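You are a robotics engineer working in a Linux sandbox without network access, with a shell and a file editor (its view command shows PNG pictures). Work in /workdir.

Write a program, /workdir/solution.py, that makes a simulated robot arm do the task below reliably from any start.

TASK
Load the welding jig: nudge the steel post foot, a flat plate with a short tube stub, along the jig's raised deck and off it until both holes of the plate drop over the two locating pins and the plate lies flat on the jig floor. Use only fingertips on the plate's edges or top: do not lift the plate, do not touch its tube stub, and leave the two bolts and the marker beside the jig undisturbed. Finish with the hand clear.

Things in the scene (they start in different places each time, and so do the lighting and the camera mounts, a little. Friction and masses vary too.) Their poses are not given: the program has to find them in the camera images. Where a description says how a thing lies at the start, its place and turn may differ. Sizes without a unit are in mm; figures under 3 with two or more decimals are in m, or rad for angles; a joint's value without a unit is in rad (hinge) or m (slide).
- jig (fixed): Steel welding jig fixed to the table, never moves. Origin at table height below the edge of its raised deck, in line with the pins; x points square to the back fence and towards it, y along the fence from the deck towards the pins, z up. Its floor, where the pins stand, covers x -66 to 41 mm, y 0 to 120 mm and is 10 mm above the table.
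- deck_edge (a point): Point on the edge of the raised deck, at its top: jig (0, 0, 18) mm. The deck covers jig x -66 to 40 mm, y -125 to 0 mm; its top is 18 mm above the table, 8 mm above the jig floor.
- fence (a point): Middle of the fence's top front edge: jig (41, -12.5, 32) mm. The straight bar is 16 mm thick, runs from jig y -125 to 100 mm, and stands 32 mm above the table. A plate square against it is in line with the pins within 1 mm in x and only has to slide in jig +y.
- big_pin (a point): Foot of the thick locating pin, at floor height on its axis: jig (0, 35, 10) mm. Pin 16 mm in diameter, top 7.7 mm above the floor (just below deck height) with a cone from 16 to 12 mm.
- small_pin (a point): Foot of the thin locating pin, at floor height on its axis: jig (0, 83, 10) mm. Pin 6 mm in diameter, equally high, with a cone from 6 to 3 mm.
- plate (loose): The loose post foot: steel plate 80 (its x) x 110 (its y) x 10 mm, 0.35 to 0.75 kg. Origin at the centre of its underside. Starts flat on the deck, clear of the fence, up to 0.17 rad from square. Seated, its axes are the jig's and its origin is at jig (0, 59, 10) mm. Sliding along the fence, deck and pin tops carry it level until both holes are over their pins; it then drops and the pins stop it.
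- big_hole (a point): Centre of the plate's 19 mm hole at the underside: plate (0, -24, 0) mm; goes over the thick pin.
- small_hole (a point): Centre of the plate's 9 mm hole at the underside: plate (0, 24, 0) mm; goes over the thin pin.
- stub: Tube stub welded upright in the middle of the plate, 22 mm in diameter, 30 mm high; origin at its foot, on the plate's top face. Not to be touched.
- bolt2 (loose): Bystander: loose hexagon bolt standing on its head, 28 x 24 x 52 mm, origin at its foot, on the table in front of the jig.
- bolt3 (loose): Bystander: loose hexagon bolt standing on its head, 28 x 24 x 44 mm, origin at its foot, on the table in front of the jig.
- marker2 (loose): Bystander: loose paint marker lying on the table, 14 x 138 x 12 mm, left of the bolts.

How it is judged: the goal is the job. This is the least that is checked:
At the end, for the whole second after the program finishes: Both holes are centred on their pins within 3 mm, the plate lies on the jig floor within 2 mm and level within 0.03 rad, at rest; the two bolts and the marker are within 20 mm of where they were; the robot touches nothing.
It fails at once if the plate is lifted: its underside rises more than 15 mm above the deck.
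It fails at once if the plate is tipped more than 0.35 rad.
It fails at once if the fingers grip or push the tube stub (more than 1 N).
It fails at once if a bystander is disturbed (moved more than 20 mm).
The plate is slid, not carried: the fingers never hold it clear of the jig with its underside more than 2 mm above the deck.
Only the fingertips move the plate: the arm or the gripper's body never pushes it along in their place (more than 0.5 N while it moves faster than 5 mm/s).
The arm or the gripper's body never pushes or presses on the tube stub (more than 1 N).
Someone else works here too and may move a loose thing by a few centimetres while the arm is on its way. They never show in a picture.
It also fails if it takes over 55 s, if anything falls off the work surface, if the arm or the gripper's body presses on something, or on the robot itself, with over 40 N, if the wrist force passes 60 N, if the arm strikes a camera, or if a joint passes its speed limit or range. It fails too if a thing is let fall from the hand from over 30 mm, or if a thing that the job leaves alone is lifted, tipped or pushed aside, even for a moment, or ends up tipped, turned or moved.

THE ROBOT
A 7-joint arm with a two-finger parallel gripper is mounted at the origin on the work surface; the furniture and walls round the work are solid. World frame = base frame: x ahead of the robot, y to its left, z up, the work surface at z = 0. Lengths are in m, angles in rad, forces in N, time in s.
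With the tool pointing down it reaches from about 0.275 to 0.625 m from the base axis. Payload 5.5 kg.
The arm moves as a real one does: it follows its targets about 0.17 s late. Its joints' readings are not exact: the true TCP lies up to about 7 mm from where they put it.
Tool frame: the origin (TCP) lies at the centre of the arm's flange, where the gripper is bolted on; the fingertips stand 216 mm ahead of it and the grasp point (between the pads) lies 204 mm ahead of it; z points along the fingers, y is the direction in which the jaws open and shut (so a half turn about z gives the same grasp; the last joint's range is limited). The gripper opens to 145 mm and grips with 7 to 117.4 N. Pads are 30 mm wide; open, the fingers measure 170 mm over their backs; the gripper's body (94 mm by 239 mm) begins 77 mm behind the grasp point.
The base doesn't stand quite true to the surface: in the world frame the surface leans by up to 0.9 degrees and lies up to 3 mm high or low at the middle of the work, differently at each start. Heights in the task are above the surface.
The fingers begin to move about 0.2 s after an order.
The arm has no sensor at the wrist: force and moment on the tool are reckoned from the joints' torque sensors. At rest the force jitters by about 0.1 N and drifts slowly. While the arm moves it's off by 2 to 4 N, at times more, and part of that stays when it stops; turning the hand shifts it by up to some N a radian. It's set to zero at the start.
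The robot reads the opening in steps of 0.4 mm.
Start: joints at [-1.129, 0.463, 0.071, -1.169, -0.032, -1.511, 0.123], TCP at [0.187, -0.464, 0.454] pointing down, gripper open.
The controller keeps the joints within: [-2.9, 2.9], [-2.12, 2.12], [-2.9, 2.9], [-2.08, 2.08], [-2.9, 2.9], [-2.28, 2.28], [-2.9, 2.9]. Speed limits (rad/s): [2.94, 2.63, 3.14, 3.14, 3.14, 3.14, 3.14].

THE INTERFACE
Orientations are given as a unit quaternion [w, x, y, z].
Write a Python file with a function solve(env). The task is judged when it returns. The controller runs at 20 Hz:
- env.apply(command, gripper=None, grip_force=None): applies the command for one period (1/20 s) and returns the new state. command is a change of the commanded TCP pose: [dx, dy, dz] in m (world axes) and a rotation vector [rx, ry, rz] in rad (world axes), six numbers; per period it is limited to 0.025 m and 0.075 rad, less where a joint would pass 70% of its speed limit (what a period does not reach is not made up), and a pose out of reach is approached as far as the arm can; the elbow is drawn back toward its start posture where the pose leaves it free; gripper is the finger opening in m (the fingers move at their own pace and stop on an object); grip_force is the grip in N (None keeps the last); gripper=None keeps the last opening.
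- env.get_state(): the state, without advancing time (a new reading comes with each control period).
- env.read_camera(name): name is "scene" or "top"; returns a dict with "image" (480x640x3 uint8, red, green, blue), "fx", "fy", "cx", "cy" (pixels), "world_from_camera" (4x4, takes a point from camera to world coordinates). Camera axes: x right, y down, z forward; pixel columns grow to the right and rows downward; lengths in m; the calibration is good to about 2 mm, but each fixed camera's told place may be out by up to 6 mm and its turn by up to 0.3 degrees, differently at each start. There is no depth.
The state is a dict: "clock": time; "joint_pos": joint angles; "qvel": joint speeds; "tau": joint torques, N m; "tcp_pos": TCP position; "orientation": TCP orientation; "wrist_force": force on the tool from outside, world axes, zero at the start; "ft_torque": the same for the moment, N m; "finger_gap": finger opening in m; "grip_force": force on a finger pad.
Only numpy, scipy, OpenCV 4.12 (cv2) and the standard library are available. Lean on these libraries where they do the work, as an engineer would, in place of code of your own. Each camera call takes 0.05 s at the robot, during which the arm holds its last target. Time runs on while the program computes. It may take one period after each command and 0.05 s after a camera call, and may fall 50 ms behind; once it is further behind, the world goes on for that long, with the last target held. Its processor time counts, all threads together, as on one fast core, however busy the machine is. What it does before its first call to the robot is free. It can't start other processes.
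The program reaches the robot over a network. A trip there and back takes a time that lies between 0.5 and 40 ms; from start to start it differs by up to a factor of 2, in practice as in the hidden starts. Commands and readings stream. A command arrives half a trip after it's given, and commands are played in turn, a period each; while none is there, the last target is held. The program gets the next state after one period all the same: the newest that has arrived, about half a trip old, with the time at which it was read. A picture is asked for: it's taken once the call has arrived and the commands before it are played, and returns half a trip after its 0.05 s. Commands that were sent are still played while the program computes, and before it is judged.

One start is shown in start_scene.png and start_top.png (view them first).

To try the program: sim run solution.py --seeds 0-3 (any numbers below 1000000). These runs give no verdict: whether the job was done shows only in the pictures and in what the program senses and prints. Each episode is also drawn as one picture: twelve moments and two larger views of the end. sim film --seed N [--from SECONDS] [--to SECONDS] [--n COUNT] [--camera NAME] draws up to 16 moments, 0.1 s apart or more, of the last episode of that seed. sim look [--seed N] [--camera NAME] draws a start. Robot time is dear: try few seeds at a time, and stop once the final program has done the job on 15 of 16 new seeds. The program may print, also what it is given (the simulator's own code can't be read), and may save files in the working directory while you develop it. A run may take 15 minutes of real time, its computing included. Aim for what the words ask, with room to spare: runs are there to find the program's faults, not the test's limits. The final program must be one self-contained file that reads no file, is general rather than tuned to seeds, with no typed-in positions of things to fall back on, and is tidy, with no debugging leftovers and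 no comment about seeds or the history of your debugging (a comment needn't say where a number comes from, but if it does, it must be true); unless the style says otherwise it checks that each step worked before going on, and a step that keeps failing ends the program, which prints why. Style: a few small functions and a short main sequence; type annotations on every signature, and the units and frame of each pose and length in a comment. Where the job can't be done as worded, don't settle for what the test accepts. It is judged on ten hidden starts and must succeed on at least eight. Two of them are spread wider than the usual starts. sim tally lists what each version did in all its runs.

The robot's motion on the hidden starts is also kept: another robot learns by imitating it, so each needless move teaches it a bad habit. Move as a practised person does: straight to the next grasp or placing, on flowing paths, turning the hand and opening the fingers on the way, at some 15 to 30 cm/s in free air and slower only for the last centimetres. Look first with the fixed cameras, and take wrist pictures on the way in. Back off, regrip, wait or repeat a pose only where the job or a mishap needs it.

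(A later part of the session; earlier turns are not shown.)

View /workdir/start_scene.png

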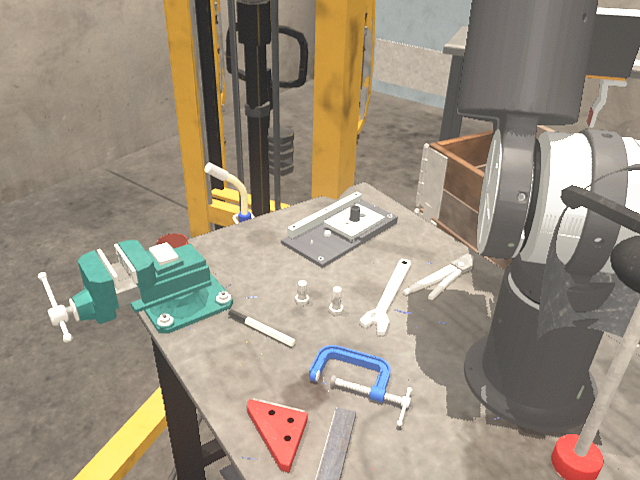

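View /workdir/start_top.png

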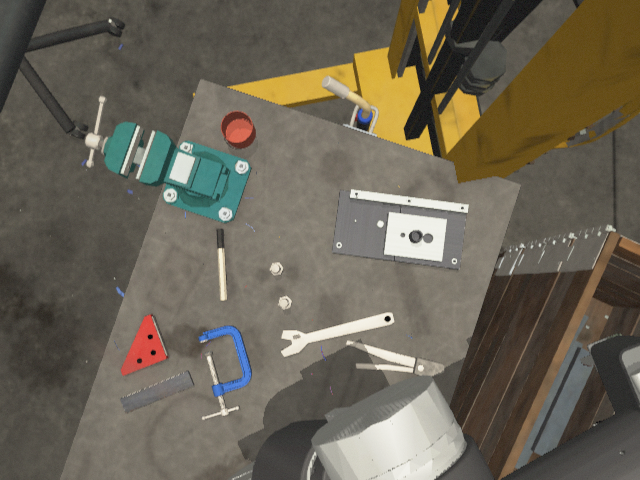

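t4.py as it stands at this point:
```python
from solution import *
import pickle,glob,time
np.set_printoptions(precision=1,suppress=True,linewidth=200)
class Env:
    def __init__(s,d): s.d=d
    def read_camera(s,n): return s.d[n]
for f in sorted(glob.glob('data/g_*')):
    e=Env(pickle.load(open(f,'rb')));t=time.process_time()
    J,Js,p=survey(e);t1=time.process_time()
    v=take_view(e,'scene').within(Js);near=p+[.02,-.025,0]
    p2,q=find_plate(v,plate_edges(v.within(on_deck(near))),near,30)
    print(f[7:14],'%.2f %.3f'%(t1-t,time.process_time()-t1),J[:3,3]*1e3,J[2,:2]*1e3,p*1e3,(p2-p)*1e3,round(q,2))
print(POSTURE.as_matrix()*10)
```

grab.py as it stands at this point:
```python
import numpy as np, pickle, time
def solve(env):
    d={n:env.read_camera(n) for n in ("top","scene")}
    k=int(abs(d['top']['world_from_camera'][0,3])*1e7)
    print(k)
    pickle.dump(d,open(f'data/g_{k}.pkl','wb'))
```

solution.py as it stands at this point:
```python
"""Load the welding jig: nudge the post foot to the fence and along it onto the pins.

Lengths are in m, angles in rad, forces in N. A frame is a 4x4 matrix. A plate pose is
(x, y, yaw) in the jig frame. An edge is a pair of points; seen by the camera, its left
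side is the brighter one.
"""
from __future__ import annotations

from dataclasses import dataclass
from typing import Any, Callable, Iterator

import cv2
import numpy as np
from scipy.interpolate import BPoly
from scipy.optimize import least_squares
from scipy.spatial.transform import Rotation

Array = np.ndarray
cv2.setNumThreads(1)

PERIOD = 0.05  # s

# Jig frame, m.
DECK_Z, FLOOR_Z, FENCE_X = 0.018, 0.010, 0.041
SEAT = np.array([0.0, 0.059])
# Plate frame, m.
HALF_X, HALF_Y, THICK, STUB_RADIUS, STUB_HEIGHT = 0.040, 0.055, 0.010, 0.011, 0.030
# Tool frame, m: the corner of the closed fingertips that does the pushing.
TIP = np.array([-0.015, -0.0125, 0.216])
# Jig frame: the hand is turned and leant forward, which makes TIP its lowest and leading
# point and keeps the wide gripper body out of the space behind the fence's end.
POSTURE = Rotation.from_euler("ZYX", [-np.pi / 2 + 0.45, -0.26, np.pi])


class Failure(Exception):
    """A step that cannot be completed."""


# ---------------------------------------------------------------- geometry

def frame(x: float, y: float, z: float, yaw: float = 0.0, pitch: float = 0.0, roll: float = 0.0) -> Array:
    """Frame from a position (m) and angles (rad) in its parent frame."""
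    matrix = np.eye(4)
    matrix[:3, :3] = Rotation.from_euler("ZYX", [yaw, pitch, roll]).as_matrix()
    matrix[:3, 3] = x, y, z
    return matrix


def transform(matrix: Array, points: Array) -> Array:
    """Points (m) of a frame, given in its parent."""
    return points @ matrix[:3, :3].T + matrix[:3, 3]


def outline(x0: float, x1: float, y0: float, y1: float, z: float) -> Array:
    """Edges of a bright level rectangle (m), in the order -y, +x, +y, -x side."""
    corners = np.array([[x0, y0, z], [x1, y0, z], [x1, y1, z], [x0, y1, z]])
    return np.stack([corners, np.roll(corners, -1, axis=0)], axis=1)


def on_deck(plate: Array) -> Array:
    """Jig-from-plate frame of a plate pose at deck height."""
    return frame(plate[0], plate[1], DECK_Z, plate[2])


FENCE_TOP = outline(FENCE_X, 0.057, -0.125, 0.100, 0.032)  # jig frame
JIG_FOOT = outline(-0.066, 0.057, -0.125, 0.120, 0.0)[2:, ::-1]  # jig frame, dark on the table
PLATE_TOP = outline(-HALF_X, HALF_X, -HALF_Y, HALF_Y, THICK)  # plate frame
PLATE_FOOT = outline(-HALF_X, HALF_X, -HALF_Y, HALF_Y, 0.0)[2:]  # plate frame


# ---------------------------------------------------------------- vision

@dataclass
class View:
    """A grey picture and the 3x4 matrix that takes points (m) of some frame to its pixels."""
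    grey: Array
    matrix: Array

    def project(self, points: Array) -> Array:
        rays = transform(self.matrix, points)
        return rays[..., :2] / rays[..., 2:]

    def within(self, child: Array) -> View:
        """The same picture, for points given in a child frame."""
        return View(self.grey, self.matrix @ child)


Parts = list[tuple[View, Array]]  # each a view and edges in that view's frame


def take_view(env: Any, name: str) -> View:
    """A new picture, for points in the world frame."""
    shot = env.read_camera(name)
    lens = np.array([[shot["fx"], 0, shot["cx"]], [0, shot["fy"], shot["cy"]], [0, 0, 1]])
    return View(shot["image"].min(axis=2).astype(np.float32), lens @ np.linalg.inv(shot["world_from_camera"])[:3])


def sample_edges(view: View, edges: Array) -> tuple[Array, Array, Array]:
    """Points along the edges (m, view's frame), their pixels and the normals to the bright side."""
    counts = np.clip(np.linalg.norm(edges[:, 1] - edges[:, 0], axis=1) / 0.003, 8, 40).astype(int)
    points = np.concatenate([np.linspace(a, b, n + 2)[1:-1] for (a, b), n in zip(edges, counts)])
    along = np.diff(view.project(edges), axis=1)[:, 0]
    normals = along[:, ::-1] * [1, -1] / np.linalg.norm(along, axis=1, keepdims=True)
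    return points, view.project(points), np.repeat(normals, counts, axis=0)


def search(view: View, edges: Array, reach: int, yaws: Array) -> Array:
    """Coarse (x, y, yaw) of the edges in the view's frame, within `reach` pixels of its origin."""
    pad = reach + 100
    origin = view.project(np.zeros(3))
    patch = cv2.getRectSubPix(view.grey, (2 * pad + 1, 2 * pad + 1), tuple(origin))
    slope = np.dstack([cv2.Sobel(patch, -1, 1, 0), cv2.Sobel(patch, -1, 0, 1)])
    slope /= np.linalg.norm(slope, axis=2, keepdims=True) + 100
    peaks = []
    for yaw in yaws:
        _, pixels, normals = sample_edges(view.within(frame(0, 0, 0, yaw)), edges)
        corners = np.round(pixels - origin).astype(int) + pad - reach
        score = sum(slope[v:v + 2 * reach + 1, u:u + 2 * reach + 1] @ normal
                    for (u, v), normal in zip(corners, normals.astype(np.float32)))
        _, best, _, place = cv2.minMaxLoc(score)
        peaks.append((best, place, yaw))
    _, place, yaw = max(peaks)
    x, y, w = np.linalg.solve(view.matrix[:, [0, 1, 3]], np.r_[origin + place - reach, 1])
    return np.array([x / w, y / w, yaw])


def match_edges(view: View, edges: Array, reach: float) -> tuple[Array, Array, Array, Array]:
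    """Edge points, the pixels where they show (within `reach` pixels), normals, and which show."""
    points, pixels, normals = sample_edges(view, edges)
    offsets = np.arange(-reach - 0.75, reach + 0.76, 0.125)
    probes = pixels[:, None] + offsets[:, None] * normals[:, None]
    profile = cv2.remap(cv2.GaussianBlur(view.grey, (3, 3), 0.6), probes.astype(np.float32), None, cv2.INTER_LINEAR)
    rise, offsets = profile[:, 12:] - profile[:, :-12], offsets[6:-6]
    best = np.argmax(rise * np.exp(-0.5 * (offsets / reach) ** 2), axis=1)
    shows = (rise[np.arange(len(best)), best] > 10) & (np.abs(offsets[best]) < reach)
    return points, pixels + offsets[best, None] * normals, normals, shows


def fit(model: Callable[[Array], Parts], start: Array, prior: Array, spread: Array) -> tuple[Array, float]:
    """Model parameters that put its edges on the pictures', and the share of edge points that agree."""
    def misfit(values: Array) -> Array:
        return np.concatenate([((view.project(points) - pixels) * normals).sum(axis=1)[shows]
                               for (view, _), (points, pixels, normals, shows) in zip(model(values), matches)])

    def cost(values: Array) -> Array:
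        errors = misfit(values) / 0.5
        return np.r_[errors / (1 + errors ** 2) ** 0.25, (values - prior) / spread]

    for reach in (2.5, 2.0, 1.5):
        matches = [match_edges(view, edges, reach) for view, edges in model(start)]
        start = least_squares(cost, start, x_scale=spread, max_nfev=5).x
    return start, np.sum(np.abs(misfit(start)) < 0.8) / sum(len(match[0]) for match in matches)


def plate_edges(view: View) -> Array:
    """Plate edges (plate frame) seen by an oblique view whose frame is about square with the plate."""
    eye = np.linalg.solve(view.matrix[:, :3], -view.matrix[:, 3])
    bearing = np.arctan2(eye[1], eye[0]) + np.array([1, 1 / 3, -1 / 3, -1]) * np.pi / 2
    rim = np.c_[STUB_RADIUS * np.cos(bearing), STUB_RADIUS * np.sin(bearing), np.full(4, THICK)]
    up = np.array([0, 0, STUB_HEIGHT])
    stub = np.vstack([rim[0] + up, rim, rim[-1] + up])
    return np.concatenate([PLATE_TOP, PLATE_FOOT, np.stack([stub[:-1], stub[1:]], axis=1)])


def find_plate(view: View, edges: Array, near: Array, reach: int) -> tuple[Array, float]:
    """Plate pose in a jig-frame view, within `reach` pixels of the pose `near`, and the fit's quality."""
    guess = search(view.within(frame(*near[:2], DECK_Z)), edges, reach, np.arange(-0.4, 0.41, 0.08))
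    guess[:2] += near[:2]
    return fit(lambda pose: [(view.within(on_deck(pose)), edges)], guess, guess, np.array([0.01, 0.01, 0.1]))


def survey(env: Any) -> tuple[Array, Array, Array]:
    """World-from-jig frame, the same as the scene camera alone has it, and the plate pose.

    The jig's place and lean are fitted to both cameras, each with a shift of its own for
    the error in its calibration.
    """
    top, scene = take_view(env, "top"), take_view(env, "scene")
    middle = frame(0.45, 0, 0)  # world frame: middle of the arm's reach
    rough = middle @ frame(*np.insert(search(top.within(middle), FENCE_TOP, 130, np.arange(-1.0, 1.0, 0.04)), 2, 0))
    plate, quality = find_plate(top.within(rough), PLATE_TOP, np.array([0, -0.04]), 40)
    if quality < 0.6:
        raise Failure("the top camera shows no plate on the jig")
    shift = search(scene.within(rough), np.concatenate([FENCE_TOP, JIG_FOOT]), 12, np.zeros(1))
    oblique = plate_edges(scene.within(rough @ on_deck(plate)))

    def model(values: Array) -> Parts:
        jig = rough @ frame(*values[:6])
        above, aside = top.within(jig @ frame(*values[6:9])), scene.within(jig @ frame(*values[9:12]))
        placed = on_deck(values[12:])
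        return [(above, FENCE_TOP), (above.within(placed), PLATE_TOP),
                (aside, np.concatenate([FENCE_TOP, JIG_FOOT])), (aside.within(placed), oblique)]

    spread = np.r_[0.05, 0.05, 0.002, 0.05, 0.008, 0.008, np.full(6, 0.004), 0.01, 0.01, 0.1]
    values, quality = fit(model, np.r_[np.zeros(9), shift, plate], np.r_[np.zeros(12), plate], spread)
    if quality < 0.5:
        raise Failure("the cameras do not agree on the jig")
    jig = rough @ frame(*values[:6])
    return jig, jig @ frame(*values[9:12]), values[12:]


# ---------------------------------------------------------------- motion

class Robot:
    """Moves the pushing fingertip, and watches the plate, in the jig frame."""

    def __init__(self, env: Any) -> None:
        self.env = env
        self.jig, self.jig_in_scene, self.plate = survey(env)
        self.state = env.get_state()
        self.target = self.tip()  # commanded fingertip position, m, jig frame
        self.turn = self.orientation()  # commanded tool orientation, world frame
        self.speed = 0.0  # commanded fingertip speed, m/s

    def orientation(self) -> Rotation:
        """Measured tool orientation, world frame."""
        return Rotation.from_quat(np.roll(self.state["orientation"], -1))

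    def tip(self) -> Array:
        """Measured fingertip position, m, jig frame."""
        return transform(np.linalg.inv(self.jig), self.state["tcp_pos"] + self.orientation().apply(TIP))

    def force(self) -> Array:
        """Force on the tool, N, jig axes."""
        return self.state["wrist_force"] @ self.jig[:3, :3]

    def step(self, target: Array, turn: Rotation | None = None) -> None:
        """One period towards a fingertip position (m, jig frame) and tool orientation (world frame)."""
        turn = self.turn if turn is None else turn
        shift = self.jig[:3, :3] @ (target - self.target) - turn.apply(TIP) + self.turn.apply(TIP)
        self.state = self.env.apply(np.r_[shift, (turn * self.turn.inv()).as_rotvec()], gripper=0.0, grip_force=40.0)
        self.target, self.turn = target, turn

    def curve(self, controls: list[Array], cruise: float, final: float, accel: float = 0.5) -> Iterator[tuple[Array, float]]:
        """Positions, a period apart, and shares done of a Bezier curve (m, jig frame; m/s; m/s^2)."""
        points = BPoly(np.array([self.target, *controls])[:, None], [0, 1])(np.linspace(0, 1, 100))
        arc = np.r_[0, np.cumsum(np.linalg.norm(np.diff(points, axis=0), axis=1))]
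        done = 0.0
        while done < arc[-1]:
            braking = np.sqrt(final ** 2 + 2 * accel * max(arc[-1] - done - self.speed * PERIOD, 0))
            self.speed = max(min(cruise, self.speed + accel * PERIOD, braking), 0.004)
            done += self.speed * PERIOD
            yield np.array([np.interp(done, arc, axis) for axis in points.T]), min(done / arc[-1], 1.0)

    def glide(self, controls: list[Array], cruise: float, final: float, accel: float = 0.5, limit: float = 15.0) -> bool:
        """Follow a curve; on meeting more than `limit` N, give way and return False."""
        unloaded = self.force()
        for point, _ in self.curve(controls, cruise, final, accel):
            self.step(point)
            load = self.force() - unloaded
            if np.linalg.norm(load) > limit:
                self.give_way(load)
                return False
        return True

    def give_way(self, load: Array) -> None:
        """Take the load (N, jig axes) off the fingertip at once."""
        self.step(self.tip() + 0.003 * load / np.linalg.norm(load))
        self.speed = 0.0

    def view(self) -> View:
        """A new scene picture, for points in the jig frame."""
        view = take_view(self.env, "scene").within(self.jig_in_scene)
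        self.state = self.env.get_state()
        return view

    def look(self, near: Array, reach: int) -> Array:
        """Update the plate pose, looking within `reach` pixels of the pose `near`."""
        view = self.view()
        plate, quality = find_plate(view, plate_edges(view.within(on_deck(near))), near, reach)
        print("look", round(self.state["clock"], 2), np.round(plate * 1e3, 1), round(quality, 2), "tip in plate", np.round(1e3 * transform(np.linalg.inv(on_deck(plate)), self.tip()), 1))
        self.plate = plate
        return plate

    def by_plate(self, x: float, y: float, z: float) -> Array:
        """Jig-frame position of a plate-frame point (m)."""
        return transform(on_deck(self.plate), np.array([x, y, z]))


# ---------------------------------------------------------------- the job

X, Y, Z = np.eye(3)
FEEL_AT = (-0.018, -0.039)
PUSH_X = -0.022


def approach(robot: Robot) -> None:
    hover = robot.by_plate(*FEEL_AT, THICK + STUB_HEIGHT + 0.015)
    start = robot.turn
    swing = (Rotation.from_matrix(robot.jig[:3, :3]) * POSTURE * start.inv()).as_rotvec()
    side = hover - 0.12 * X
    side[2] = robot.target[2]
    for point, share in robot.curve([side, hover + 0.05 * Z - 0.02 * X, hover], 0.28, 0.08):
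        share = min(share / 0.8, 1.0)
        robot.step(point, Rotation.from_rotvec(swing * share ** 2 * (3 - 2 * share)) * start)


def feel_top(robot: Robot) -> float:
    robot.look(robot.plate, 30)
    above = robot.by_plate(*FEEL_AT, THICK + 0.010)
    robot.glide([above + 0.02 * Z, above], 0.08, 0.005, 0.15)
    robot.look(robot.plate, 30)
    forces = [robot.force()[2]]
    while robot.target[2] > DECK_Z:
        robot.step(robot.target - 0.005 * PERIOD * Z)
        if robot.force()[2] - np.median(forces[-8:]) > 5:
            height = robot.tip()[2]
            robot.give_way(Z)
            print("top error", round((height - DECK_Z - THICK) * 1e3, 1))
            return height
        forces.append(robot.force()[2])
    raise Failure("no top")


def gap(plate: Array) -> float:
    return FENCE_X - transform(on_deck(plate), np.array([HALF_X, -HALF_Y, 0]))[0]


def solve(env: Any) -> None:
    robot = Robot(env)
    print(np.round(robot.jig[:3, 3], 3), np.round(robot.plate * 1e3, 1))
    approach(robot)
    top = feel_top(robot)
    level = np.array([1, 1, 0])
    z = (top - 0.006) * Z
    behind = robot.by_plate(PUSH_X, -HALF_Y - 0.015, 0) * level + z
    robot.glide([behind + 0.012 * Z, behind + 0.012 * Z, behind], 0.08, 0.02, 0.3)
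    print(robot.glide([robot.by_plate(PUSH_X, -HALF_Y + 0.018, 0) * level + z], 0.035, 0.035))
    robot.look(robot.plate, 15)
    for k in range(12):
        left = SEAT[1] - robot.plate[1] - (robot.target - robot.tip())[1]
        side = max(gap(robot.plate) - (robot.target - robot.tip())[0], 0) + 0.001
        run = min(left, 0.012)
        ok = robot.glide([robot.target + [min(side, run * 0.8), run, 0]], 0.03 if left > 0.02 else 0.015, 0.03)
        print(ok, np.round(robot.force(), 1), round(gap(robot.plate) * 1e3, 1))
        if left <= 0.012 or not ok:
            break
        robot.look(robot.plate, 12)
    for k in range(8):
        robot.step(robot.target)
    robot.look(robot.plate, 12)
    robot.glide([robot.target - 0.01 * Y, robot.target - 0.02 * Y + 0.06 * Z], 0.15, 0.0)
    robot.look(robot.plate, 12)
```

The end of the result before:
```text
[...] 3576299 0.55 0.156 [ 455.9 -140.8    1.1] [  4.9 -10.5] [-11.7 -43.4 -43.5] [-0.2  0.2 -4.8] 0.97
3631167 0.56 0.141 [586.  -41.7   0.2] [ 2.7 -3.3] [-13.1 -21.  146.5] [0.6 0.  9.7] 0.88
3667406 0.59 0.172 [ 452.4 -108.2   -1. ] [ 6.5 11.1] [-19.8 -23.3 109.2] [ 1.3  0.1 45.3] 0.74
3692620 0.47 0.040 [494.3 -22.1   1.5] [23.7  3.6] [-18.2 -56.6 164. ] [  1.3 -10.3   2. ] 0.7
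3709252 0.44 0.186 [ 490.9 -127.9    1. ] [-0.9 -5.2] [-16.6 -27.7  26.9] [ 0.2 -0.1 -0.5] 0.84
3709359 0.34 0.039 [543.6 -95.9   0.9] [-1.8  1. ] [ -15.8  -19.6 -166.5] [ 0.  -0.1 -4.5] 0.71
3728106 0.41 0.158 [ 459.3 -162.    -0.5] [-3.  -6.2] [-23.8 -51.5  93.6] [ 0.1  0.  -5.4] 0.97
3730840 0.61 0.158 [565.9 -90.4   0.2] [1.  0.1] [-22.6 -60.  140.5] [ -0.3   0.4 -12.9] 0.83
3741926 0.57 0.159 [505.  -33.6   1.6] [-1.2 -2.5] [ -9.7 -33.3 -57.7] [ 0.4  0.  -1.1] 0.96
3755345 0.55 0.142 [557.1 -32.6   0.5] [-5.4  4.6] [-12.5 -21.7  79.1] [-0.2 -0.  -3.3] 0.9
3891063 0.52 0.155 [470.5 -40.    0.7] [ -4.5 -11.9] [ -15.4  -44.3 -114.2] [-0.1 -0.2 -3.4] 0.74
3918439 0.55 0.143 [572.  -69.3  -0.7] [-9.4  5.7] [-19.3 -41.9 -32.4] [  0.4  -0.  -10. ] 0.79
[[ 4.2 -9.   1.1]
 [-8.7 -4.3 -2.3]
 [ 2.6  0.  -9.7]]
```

```bash
cd /workdir; cat > clear.py <<'E'
# offline clearance of hand and wrist from the mast along the planned approach
from solution import *
import pickle,glob
mast=np.array([[.567,-.273],[.655,-.257],[.668,-.33],[.58,-.346]],np.float32)*1000
g=np.linspace(-1,1,9)
body=np.array([[.047*a,.12*b,z] for a in g for b in g for z in (0,.127) if abs(a)==1 or abs(b)==1])
def tri(p,q,d):
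    A=[]
    for n,(u,v) in (('top',p),('scene',q)):
        class E: read_camera=lambda s,k:d[k]
        M=take_view(E(),n).matrix;A+=[u*M[2]-M[0],v*M[2]-M[1]]
    A=np.array(A);return np.linalg.lstsq(A[:,:3],-A[:,3],rcond=None)[0]
class Env:
    def __init__(s,d): s.d=d;s.p=np.array([.1873,-.4636,.454]);s.r=Rotation.from_quat([.829,-.5592,0,0]);s.tr=[]
    def read_camera(s,n): return s.d[n]
    def get_state(s): return dict(tcp_pos=s.p,orientation=np.roll(s.r.as_quat(),1),wrist_force=np.zeros(3),clock=0)
    def apply(s,c,**k): s.p=s.p+c[:3];s.r=Rotation.from_rotvec(c[3:])*s.r;s.tr.append((s.p,s.r,c));return s.get_state()
def cl(p,r):
    P=p+r.apply(body);w=p+r.apply([0,0,-.22]);t=np.array([-w[1],w[0],0])/np.hypot(*w[:2])
    W=[w+t*a+np.cross(t,[0,0,1])*b for a in(-.09,.09) for b in(-.06,.06)]
    f=lambda Q:min(-cv2.pointPolygonTest(mast,(float(x[0]*1e3),float(x[1]*1e3)),True) for x in Q)
    return f(P),f(W),P[:,1].min()*1e3,P[:,2].min()*1e3
for f in sorted(glob.glob('data/g_*')):
    e=Env(pickle.load(open(f,'rb')));r=Robot(e);approach(r)
    a=np.min([cl(p,q) for p,q,c in e.tr],0);n=len(e.tr);m=np.abs([c for p,q,c in e.tr])
    r.plate[1]=-.062;r.step(r.by_plate(PUSH_X,-HALF_Y-.015,.004))
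    print(f[7:14],n,a[:2].round(),np.round(cl(e.p,e.r)),np.linalg.norm(m[:,:3],axis=1).max().round(3),np.linalg.norm(m[:,3:],axis=1).max().round(3))
E
python3 - <<'E'
s=open('/workdir/solution.py').read()
old=s[s.index("        corners = np.round(pixels - origin)"):s.index("        _, best, _, place")]
s=s.replace(old,"""        score = np.zeros((size, size), np.float32)
        for (u, v), (nu, nv) in zip((np.round(pixels - origin).astype(int) + pad - reach).tolist(), normals.tolist()):
            score += nu * slope[0, v:v + size, u:u + size] + nv * slope[1, v:v + size, u:u + size]
""")
s=s.replace("pad = reach + 100","pad, size = reach + 100, 2 * reach + 1").replace("slope = np.dstack(","slope = np.array(").replace("np.linalg.norm(slope, axis=2, keepdims=True) + 100","np.hypot(*slope) + 100")
open('/workdir/solution.py','w').write(s)
E
OPENBLAS_NUM_THREADS=1 python3 t4.py | head -4; OPENBLAS_NUM_THREADS=1 python3 clear.py; cat solution.py devwrap.py > dev.py; sim run dev.py --seeds 0,12
```

```text
3424684 0.33 0.040 [566.8 -95.    1.5] [16.9 -9.2] [ -18.9  -50.5 -134.3] [ -0.3   0.  -12.3] 0.77
3482427 0.31 0.036 [ 428.8 -153.    -0.6] [ 2.8 -4.7] [-12.6 -50.6  76.4] [ 0.2  0.1 -3.9] 0.97
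3511553 0.31 0.036 [ 459.1 -131.5    0.5] [ 8.4 -1.1] [-14.8 -17.6 -97.1] [-0.   0.2  2.8] 0.87
3519530 0.32 0.036 [547.2 -85.2  -0.5] [12.8  2.7] [ -22.9  -44.1 -157.8] [-0.4 -0.  -0.8] 0.8
3424684 45 [ 78. 129.] [  46.  112. -242.   99.] 0.016 0.022
3482427 36 [ 87. 197.] [ 103.  210. -317.   99.] 0.017 0.027
3511553 41 [ 93. 176.] [  89.  198. -279.   99.] 0.017 0.025
3519530 45 [ 99. 147.] [  61.  132. -239.   96.] 0.016 0.02
3522101 39 [ 36. 136.] [  31.  148. -309.  100.] 0.017 0.023
3559109 44 [ 95. 140.] [  53.  128. -268.   96.] 0.016 0.018
3574249 47 [ 65. 109.] [  48.   76. -256.   98.] 0.016 0.016
3575653 45 [154. 215.] [ 124.  205. -197.   97.] 0.017 0.021
3576299 38 [ 68. 174.] [  58.  194. -332.  101.] 0.017 0.019
3631167 50 [ 97. 170.] [  73.  101. -239.  100.] 0.016 0.013
3667406 41 [106. 187.] [  87.  198. -273.   96.] 0.017 0.022
3692620 45 [149. 201.] [ 115.  179. -206.   97.] 0.016 0.017
3709252 41 [ 79. 143.] [  26.  151. -323.  101.] 0.016 0.017
3709359 46 [103. 152.] [  48.  123. -234.  101.] 0.016 0.022
3728106 36 [ 61. 174.] [  76.  186. -333.   99.] 0.017 0.024
3730840 44 [61. 92.] [  33.   74. -295.  100.] 0.016 0.015
3741926 46 [149. 202.] [ 107.  168. -203.  101.] 0.016 0.018
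3755345 50 [121. 194.] [  91.  140. -184.  100.] 0.016 0.02
3891063 45 [152. 218.] [ 128.  204. -184.  101.] 0.017 0.023
3918439 46 [ 87. 123.] [  56.   85. -271.   99.] 0.016 0.013
seed 0: ran (14.21 s, 0.29 s of it while the program computed)
  peaks (forces smoothed over 0.04 s; joint_speed as a share of its limit): {'wrist_N': 11.26, 'joint_speed': 0.47}
  printed:
    key 3755345
    [ 0.557 -0.033  0.   ] [-12.5 -21.7  79.1]
    look 2.93 [-12.7 -21.5  74.4] 0.78 tip in plate [-27.4 -38.1  67.1]
    look 3.8 [-12.6 -21.4  74.2] 0.73 tip in plate [-17.7 -40.   21.7]
    top error -0.4
    True
    look 8.02 [-10.6 -15.1  34.9] 0.76 tip in plate [-22.6 -47.9   4. ]
    True [ 1.2 -0.6 -2.4] 9.7
    look 8.63 [-5.8 -3.5 89.4] 0.76 tip in plate [-21.  -48.5   5.1]
    True [-0.6 -3.9 -1.6] 2.1
    look 9.15 [-1.3 10.3 36.6] 0.73 tip in plate [-20.3 -47.9   4.1]
    True [-0.  -3.4 -1.4] 0.3
    look 9.67 [ 0.8 21.8  7.3] 0.72 tip in plate [-19.7 -47.7   4. ]
    True [ 0.5 -0.4 -0.9] -0.2
    look 10.18 [ 0.8 33.7  7.1] 0.71 tip in plate [-18.7 -47.6   4. ]
    True [ 1.1 -2.5 -0.6] -0.2
    look 10.7 [ 0.9 45.9  4.3] 0.73 tip in plate [-17.7 -47.7   4. ]
    True [ 1.4 -0.5 -3.5] -0.1
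    look 11.92 [ -9.7  63.3 -25.3] 0.77 tip in plate [ -4.2 -52.2   4.1]
    look 12.83 [ -9.9  63.3 -21.5] 0.82 tip in plate [ -4.5 -72.4  62.2]
seed 12: ran (15.21 s, 0.32 s of it while the program computed)
  peaks (forces smoothed over 0.04 s; joint_speed as a share of its limit): {'wrist_N': 10.93, 'joint_speed': 0.48}
  printed:
    key 3424684
    [ 0.567 -0.095  0.001] [ -18.9  -50.5 -134.3]
    look 2.77 [ -18.5  -50.5 -134.6] 0.99 tip in plate [-25.6 -38.8  63.3]
    look 3.63 [ -18.5  -50.3 -133.9] 0.99 tip in plate [-17.3 -39.9  21.8]
    top error -1.0
    True
    look 7.96 [ -14.5  -42.9 -174.1] 0.88 tip in plate [-22.9 -49.4   3.5]
    True [-1.7  0.5 -1.7] 25.6
    look 8.57 [  -7.   -31.7 -167.8] 0.87 tip in plate [-21.6 -50.    4.5]
    True [-3.1 -1.4  4.9] 17.8
    look 9.19 [ -2.4 -14.1 -72. ] 0.91 tip in plate [-21.3 -49.8   3.7]
    True [-4.1 -1.9  2.8] 7.4
    look 9.77 [ 1.  -0.1 -3.1] 0.95 tip in plate [-20.8 -50.    3.5]
    True [-3.8 -0.1 -0.4] 0.1
    look 10.28 [ 1.2 12.2  8.5] 0.93 tip in plate [-19.4 -50.2   3.6]
    True [-4.4 -3.4  1.3] -0.6
    look 10.8 [ 1.1 24.2  5.1] 0.92 tip in plate [-18.4 -50.1   3.5]
    True [-3.8 -4.5 -0. ] -0.4
    look 11.32 [ 1.1 36.2  3.9] 0.94 tip in plate [-17.4 -50.1   3.4]
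    True [-5.2 -1.6  4.3] -0.3
    look 11.84 [ 1.1 48.8  1.9] 0.92 tip in plate [-16.5 -50.3   3.3]
    True [-3.1 -1.1 -0.6] -0.2
    look 12.91 [ -9.7  64.2 -10. ] 0.91 tip in plate [ -3.6 -55.8   3.6]
    look 13.82 [-9.8 64.4 -5.2] 0.85 tip in plate [ -3.6 -76.3  62.1]
seed 0 drawn, picture: /workdir/pics/film_26_0.png
seed 12 drawn, picture: /workdir/pics/film_26_12.png
2 run
```

View /workdir/pics/film_26_12.png

```bash
cd /workdir; cat > show.py <<'E'
import pickle,sys,cv2,numpy as np
from solution import *
rows=[]
for k in sys.argv[1:]:
    log,pics=pickle.load(open(f'data/r_{k}.pkl','rb'))
    class E:
        def read_camera(s,n): return [c for m,c,_ in pics if m==n][0]
    J,Js,p=survey(E());o=np.round(take_view(E(),'scene').project(Js[:3,3])).astype(int)-[70,70]
    S=[c for m,c,_ in pics if m=='scene'];idx=np.linspace(1,len(S)-1,8).round().astype(int)
    I=[cv2.resize(S[i]['image'][o[1]:o[1]+110,o[0]:o[0]+150,::-1],None,fx=3.2,fy=3.2,interpolation=cv2.INTER_CUBIC) for i in idx]
    rows+=[np.hstack(I[:4]),np.hstack(I[4:])]
cv2.imwrite('z.png',np.vstack(rows))
E
python3 show.py 3755345 3424684
```

View /workdir/z.png

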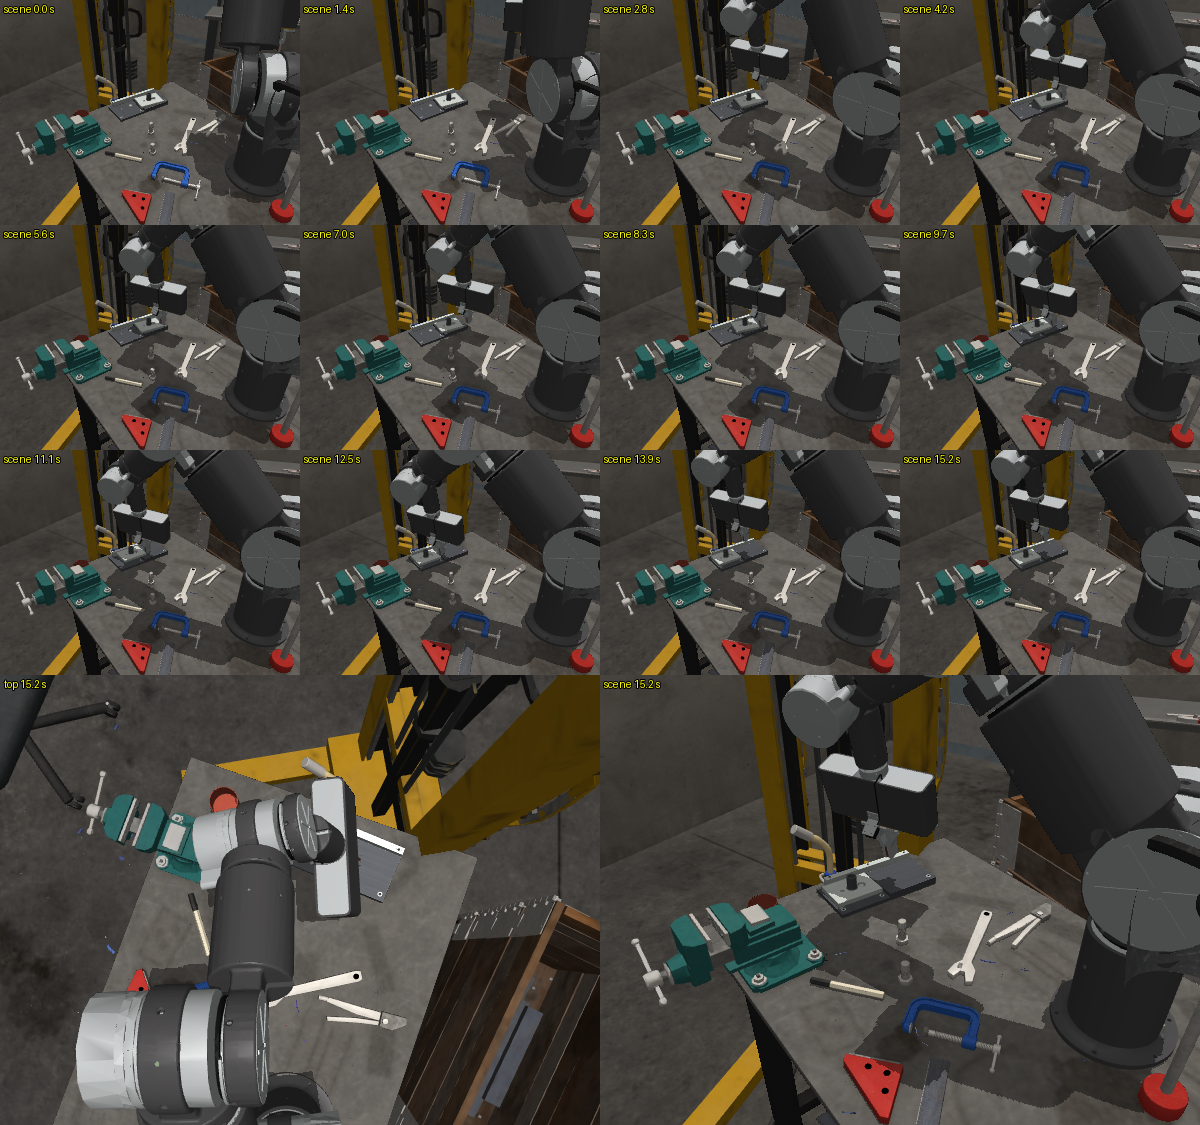

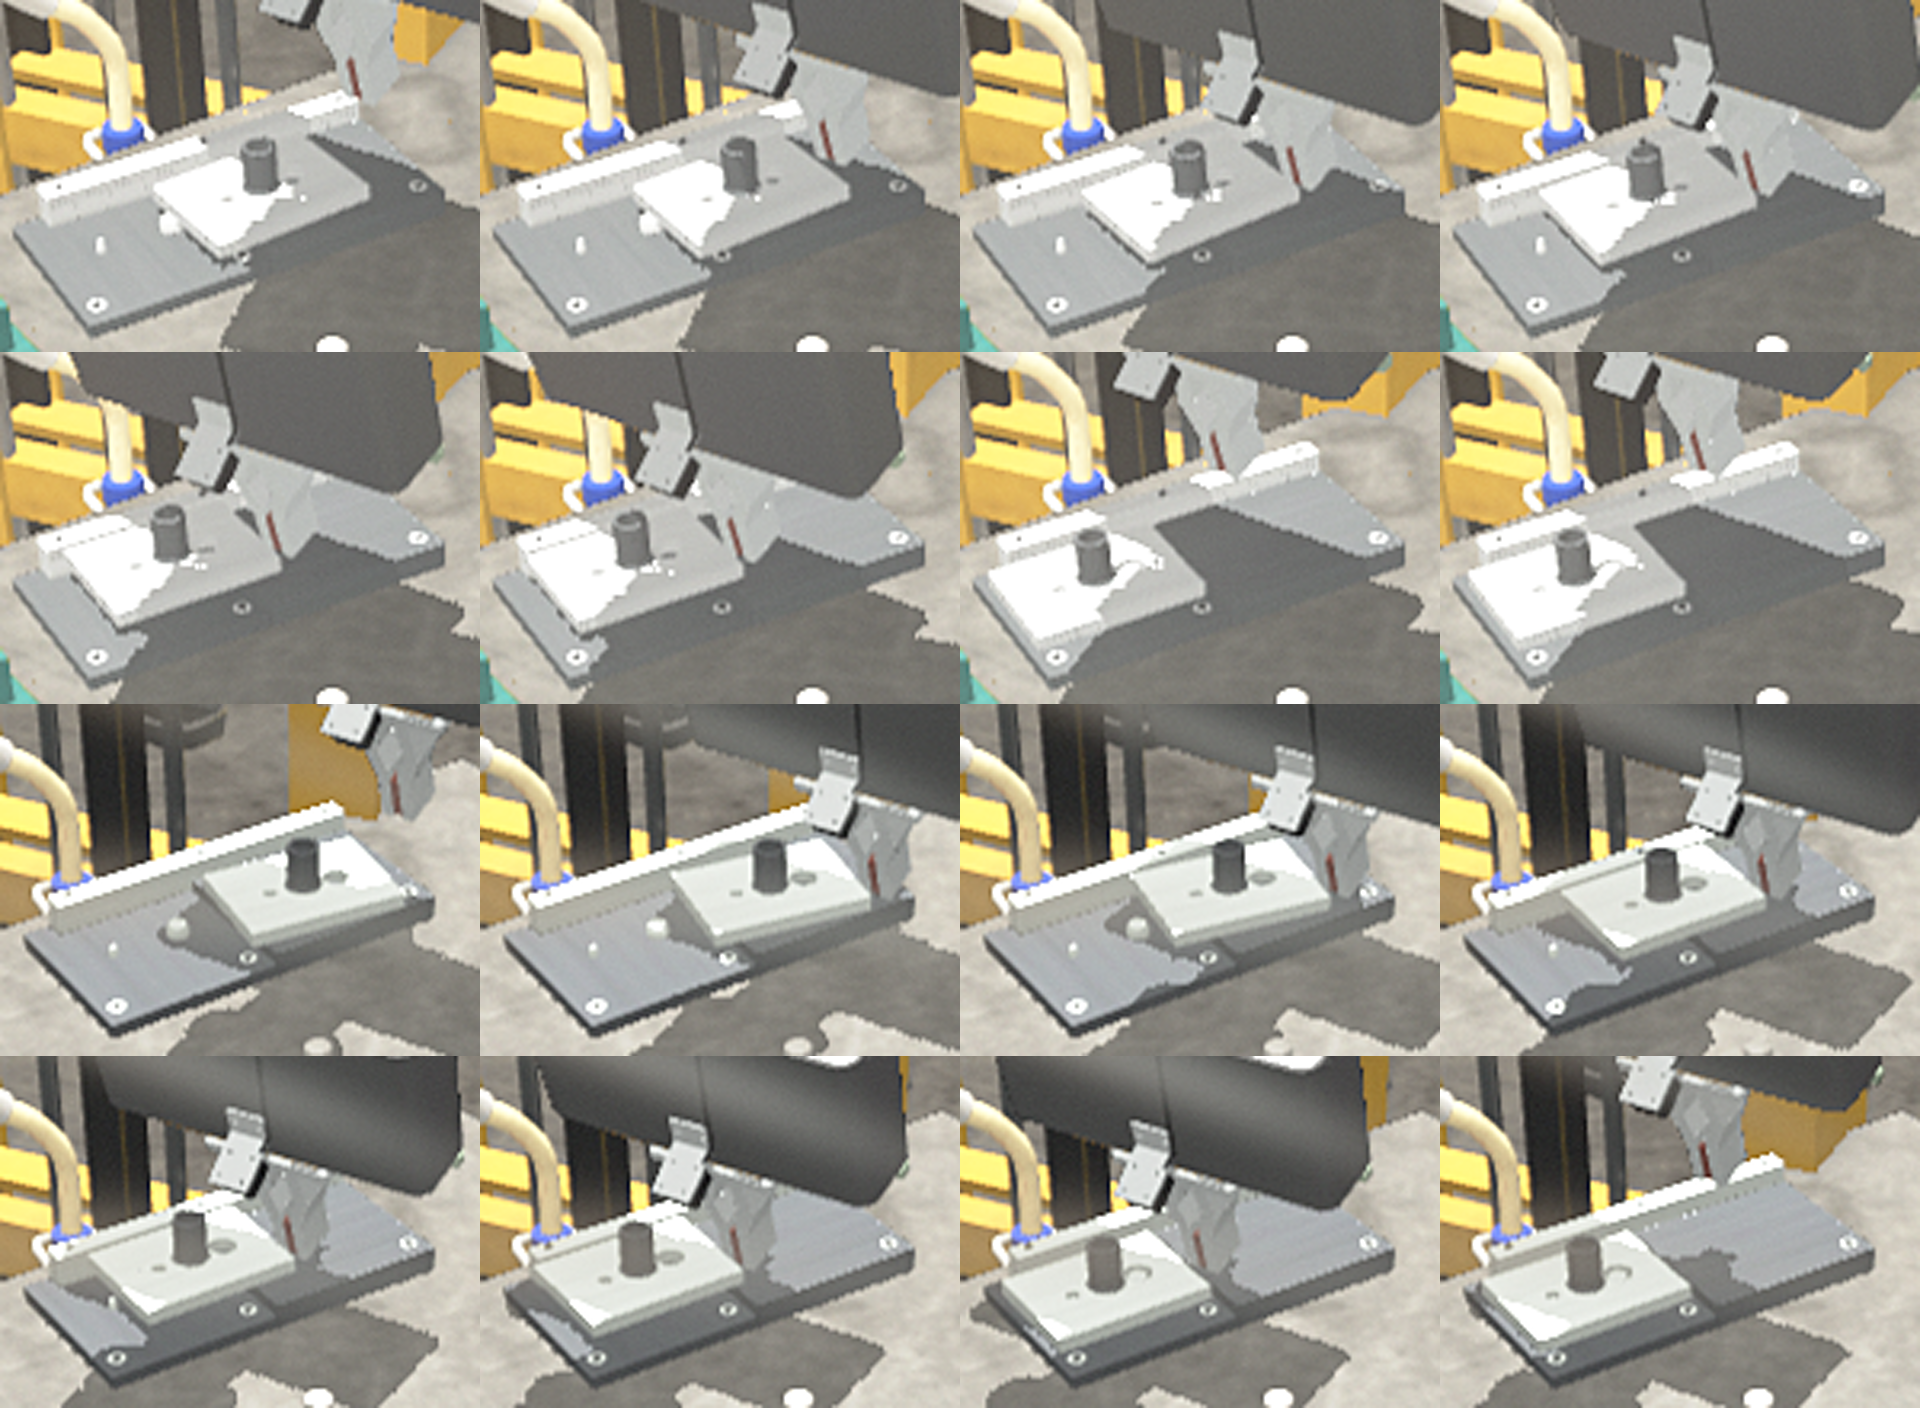

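```bash
cd /workdir; python3 - <<'E'
s=open('/workdir/solution.py').read()
s=s.replace("""    origin = view.project(np.zeros(3))
""","""    level = view.within(frame(0, 0, edges[..., 2].mean()))
    origin = level.project(np.zeros(3))
""").replace("np.linalg.solve(view.matrix[:, [0, 1, 3]]","np.linalg.solve(level.matrix[:, [0, 1, 3]]")
open('/workdir/solution.py','w').write(s)
E
export OPENBLAS_NUM_THREADS=1; python3 t4.py; cat > t5.py <<'E'
from solution import *
import pickle
class Env:
    def __init__(s,d): s.d=d
    def read_camera(s,n): return s.d[n]
I=[]
for k in (3692620,3667406,3574249,3559109):
    d=pickle.load(open(f'data/g_{k}.pkl','rb'));e=Env(d)
    J,Js,p=survey(e);v=take_view(e,'scene').within(Js);near=p+[.02,-.025,0];E=plate_edges(v.within(on_deck(near)))
    p2,q=find_plate(v,E,near,30);S=10;o=np.round(v.project(np.r_[p[:2],.028])).astype(int)-[45,32]
    im=cv2.resize(d['scene']['image'][o[1]:o[1]+64,o[0]:o[0]+90,::-1],None,fx=S,fy=S,interpolation=cv2.INTER_CUBIC)
    for pp,c in ((p,(0,200,0)),(p2,(0,0,255))):
        for a,b in (v.within(on_deck(pp)).project(E)-o+.5)*S-.5: cv2.line(im,tuple(np.round(a).astype(int)),tuple(np.round(b).astype(int)),c,1)
    I.append(im)
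cv2.imwrite('z.png',np.vstack([np.hstack(I[:2]),np.hstack(I[2:])]))
E
python3 t5.py
```

View /workdir/z.png

```text
3424684 0.31 0.037 [566.7 -94.8   1.6] [16.  -8.6] [ -18.8  -50.6 -133.1] [ -0.5   0.2 -14.4] 0.77
3482427 0.31 0.039 [ 428.7 -152.8   -0.5] [ 3.  -4.8] [-12.6 -50.5  76.7] [ 0.2  0.  -2.6] 0.96
3511553 0.31 0.039 [ 463.8 -133.2   -0.8] [20.   2.4] [-14.7 -21.4 -98.7] [0.1 1.5 5.2] 0.86
3519530 0.30 0.039 [547.1 -85.1  -0.4] [12.8  3.4] [ -22.9  -44.1 -158.4] [-0.4 -0.  -0.1] 0.8
3522101 0.36 0.042 [ 494.  -136.9    1.1] [ 9.4 -5.1] [-14.8 -58.4 123. ] [0.1 0.2 4.3] 0.74
3559109 0.35 0.041 [543.  -92.7   0.2] [20.8  0.7] [ -22.7  -41.6 -118.2] [-0.4  0.2 -3.2] 0.92
3574249 0.35 0.043 [594.1 -66.9  -1.2] [1.8 1.1] [-14.6 -59.4 171.9] [ 0.2 -0.1 22.5] 0.73
3575653 0.34 0.036 [466.  -51.1  -1.2] [-2.9 11.9] [ -15.8  -29.  -157.4] [-0.2  0.1 -5.3] 0.98
3576299 0.30 0.038 [ 456.  -141.     1.1] [  4.6 -11. ] [-11.7 -43.5 -43.6] [-0.2  0.2 -5. ] 0.97
3631167 0.33 0.047 [586.  -41.8   0.2] [ 2.9 -3.5] [-13.  -21.  146.4] [ 0.5  0.1 10.5] 0.9
3667406 0.34 0.043 [ 452.3 -108.1   -1. ] [ 6.2 11.6] [-19.8 -23.2 109.2] [ 1.2  0.1 41.3] 0.77
3692620 0.34 0.042 [494.3 -22.    1.6] [23.5  3.9] [-18.2 -56.6 164.5] [  1.2 -10.4   1.8] 0.7
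3709252 0.34 0.040 [ 490.7 -127.8    1.1] [-1.3 -5.4] [-16.6 -27.6  27. ] [ 0.3 -0.1 -0.4] 0.83
3709359 0.39 0.045 [543.7 -95.9   0.8] [-1.8  0.5] [ -15.8  -19.7 -166.6] [ 0.  -0.  -5.2] 0.71
3728106 0.37 0.047 [ 459.3 -162.    -0.5] [-2.6 -6.7] [-23.7 -51.5  93.7] [ 0.1  0.1 -5.3] 0.97
3730840 0.37 0.043 [566.  -90.5   0.1] [1.2 0. ] [-22.5 -60.1 141.1] [ -0.3   0.4 -13.2] 0.83
3741926 0.38 0.046 [504.9 -33.5   1.7] [-1.4 -2.3] [ -9.7 -33.3 -57.8] [ 0.3  0.  -1.6] 0.96
3755345 0.40 0.051 [557.2 -32.6   0.4] [-5.1  4.9] [-12.5 -21.7  79.8] [-0.1 -0.  -2.6] 0.91
3891063 0.39 0.040 [470.6 -40.1   0.6] [ -3.9 -12.3] [ -15.4  -44.4 -114.9] [-0.1 -0.1 -3.1] 0.75
3918439 0.37 0.045 [572.  -69.3  -0.8] [-9.4  5.7] [-19.3 -41.8 -32.6] [ 0.4  0.  -7.1] 0.79
[[ 4.2 -9.   1.1]
 [-8.7 -4.3 -2.3]
 [ 2.6  0.  -9.7]]
```

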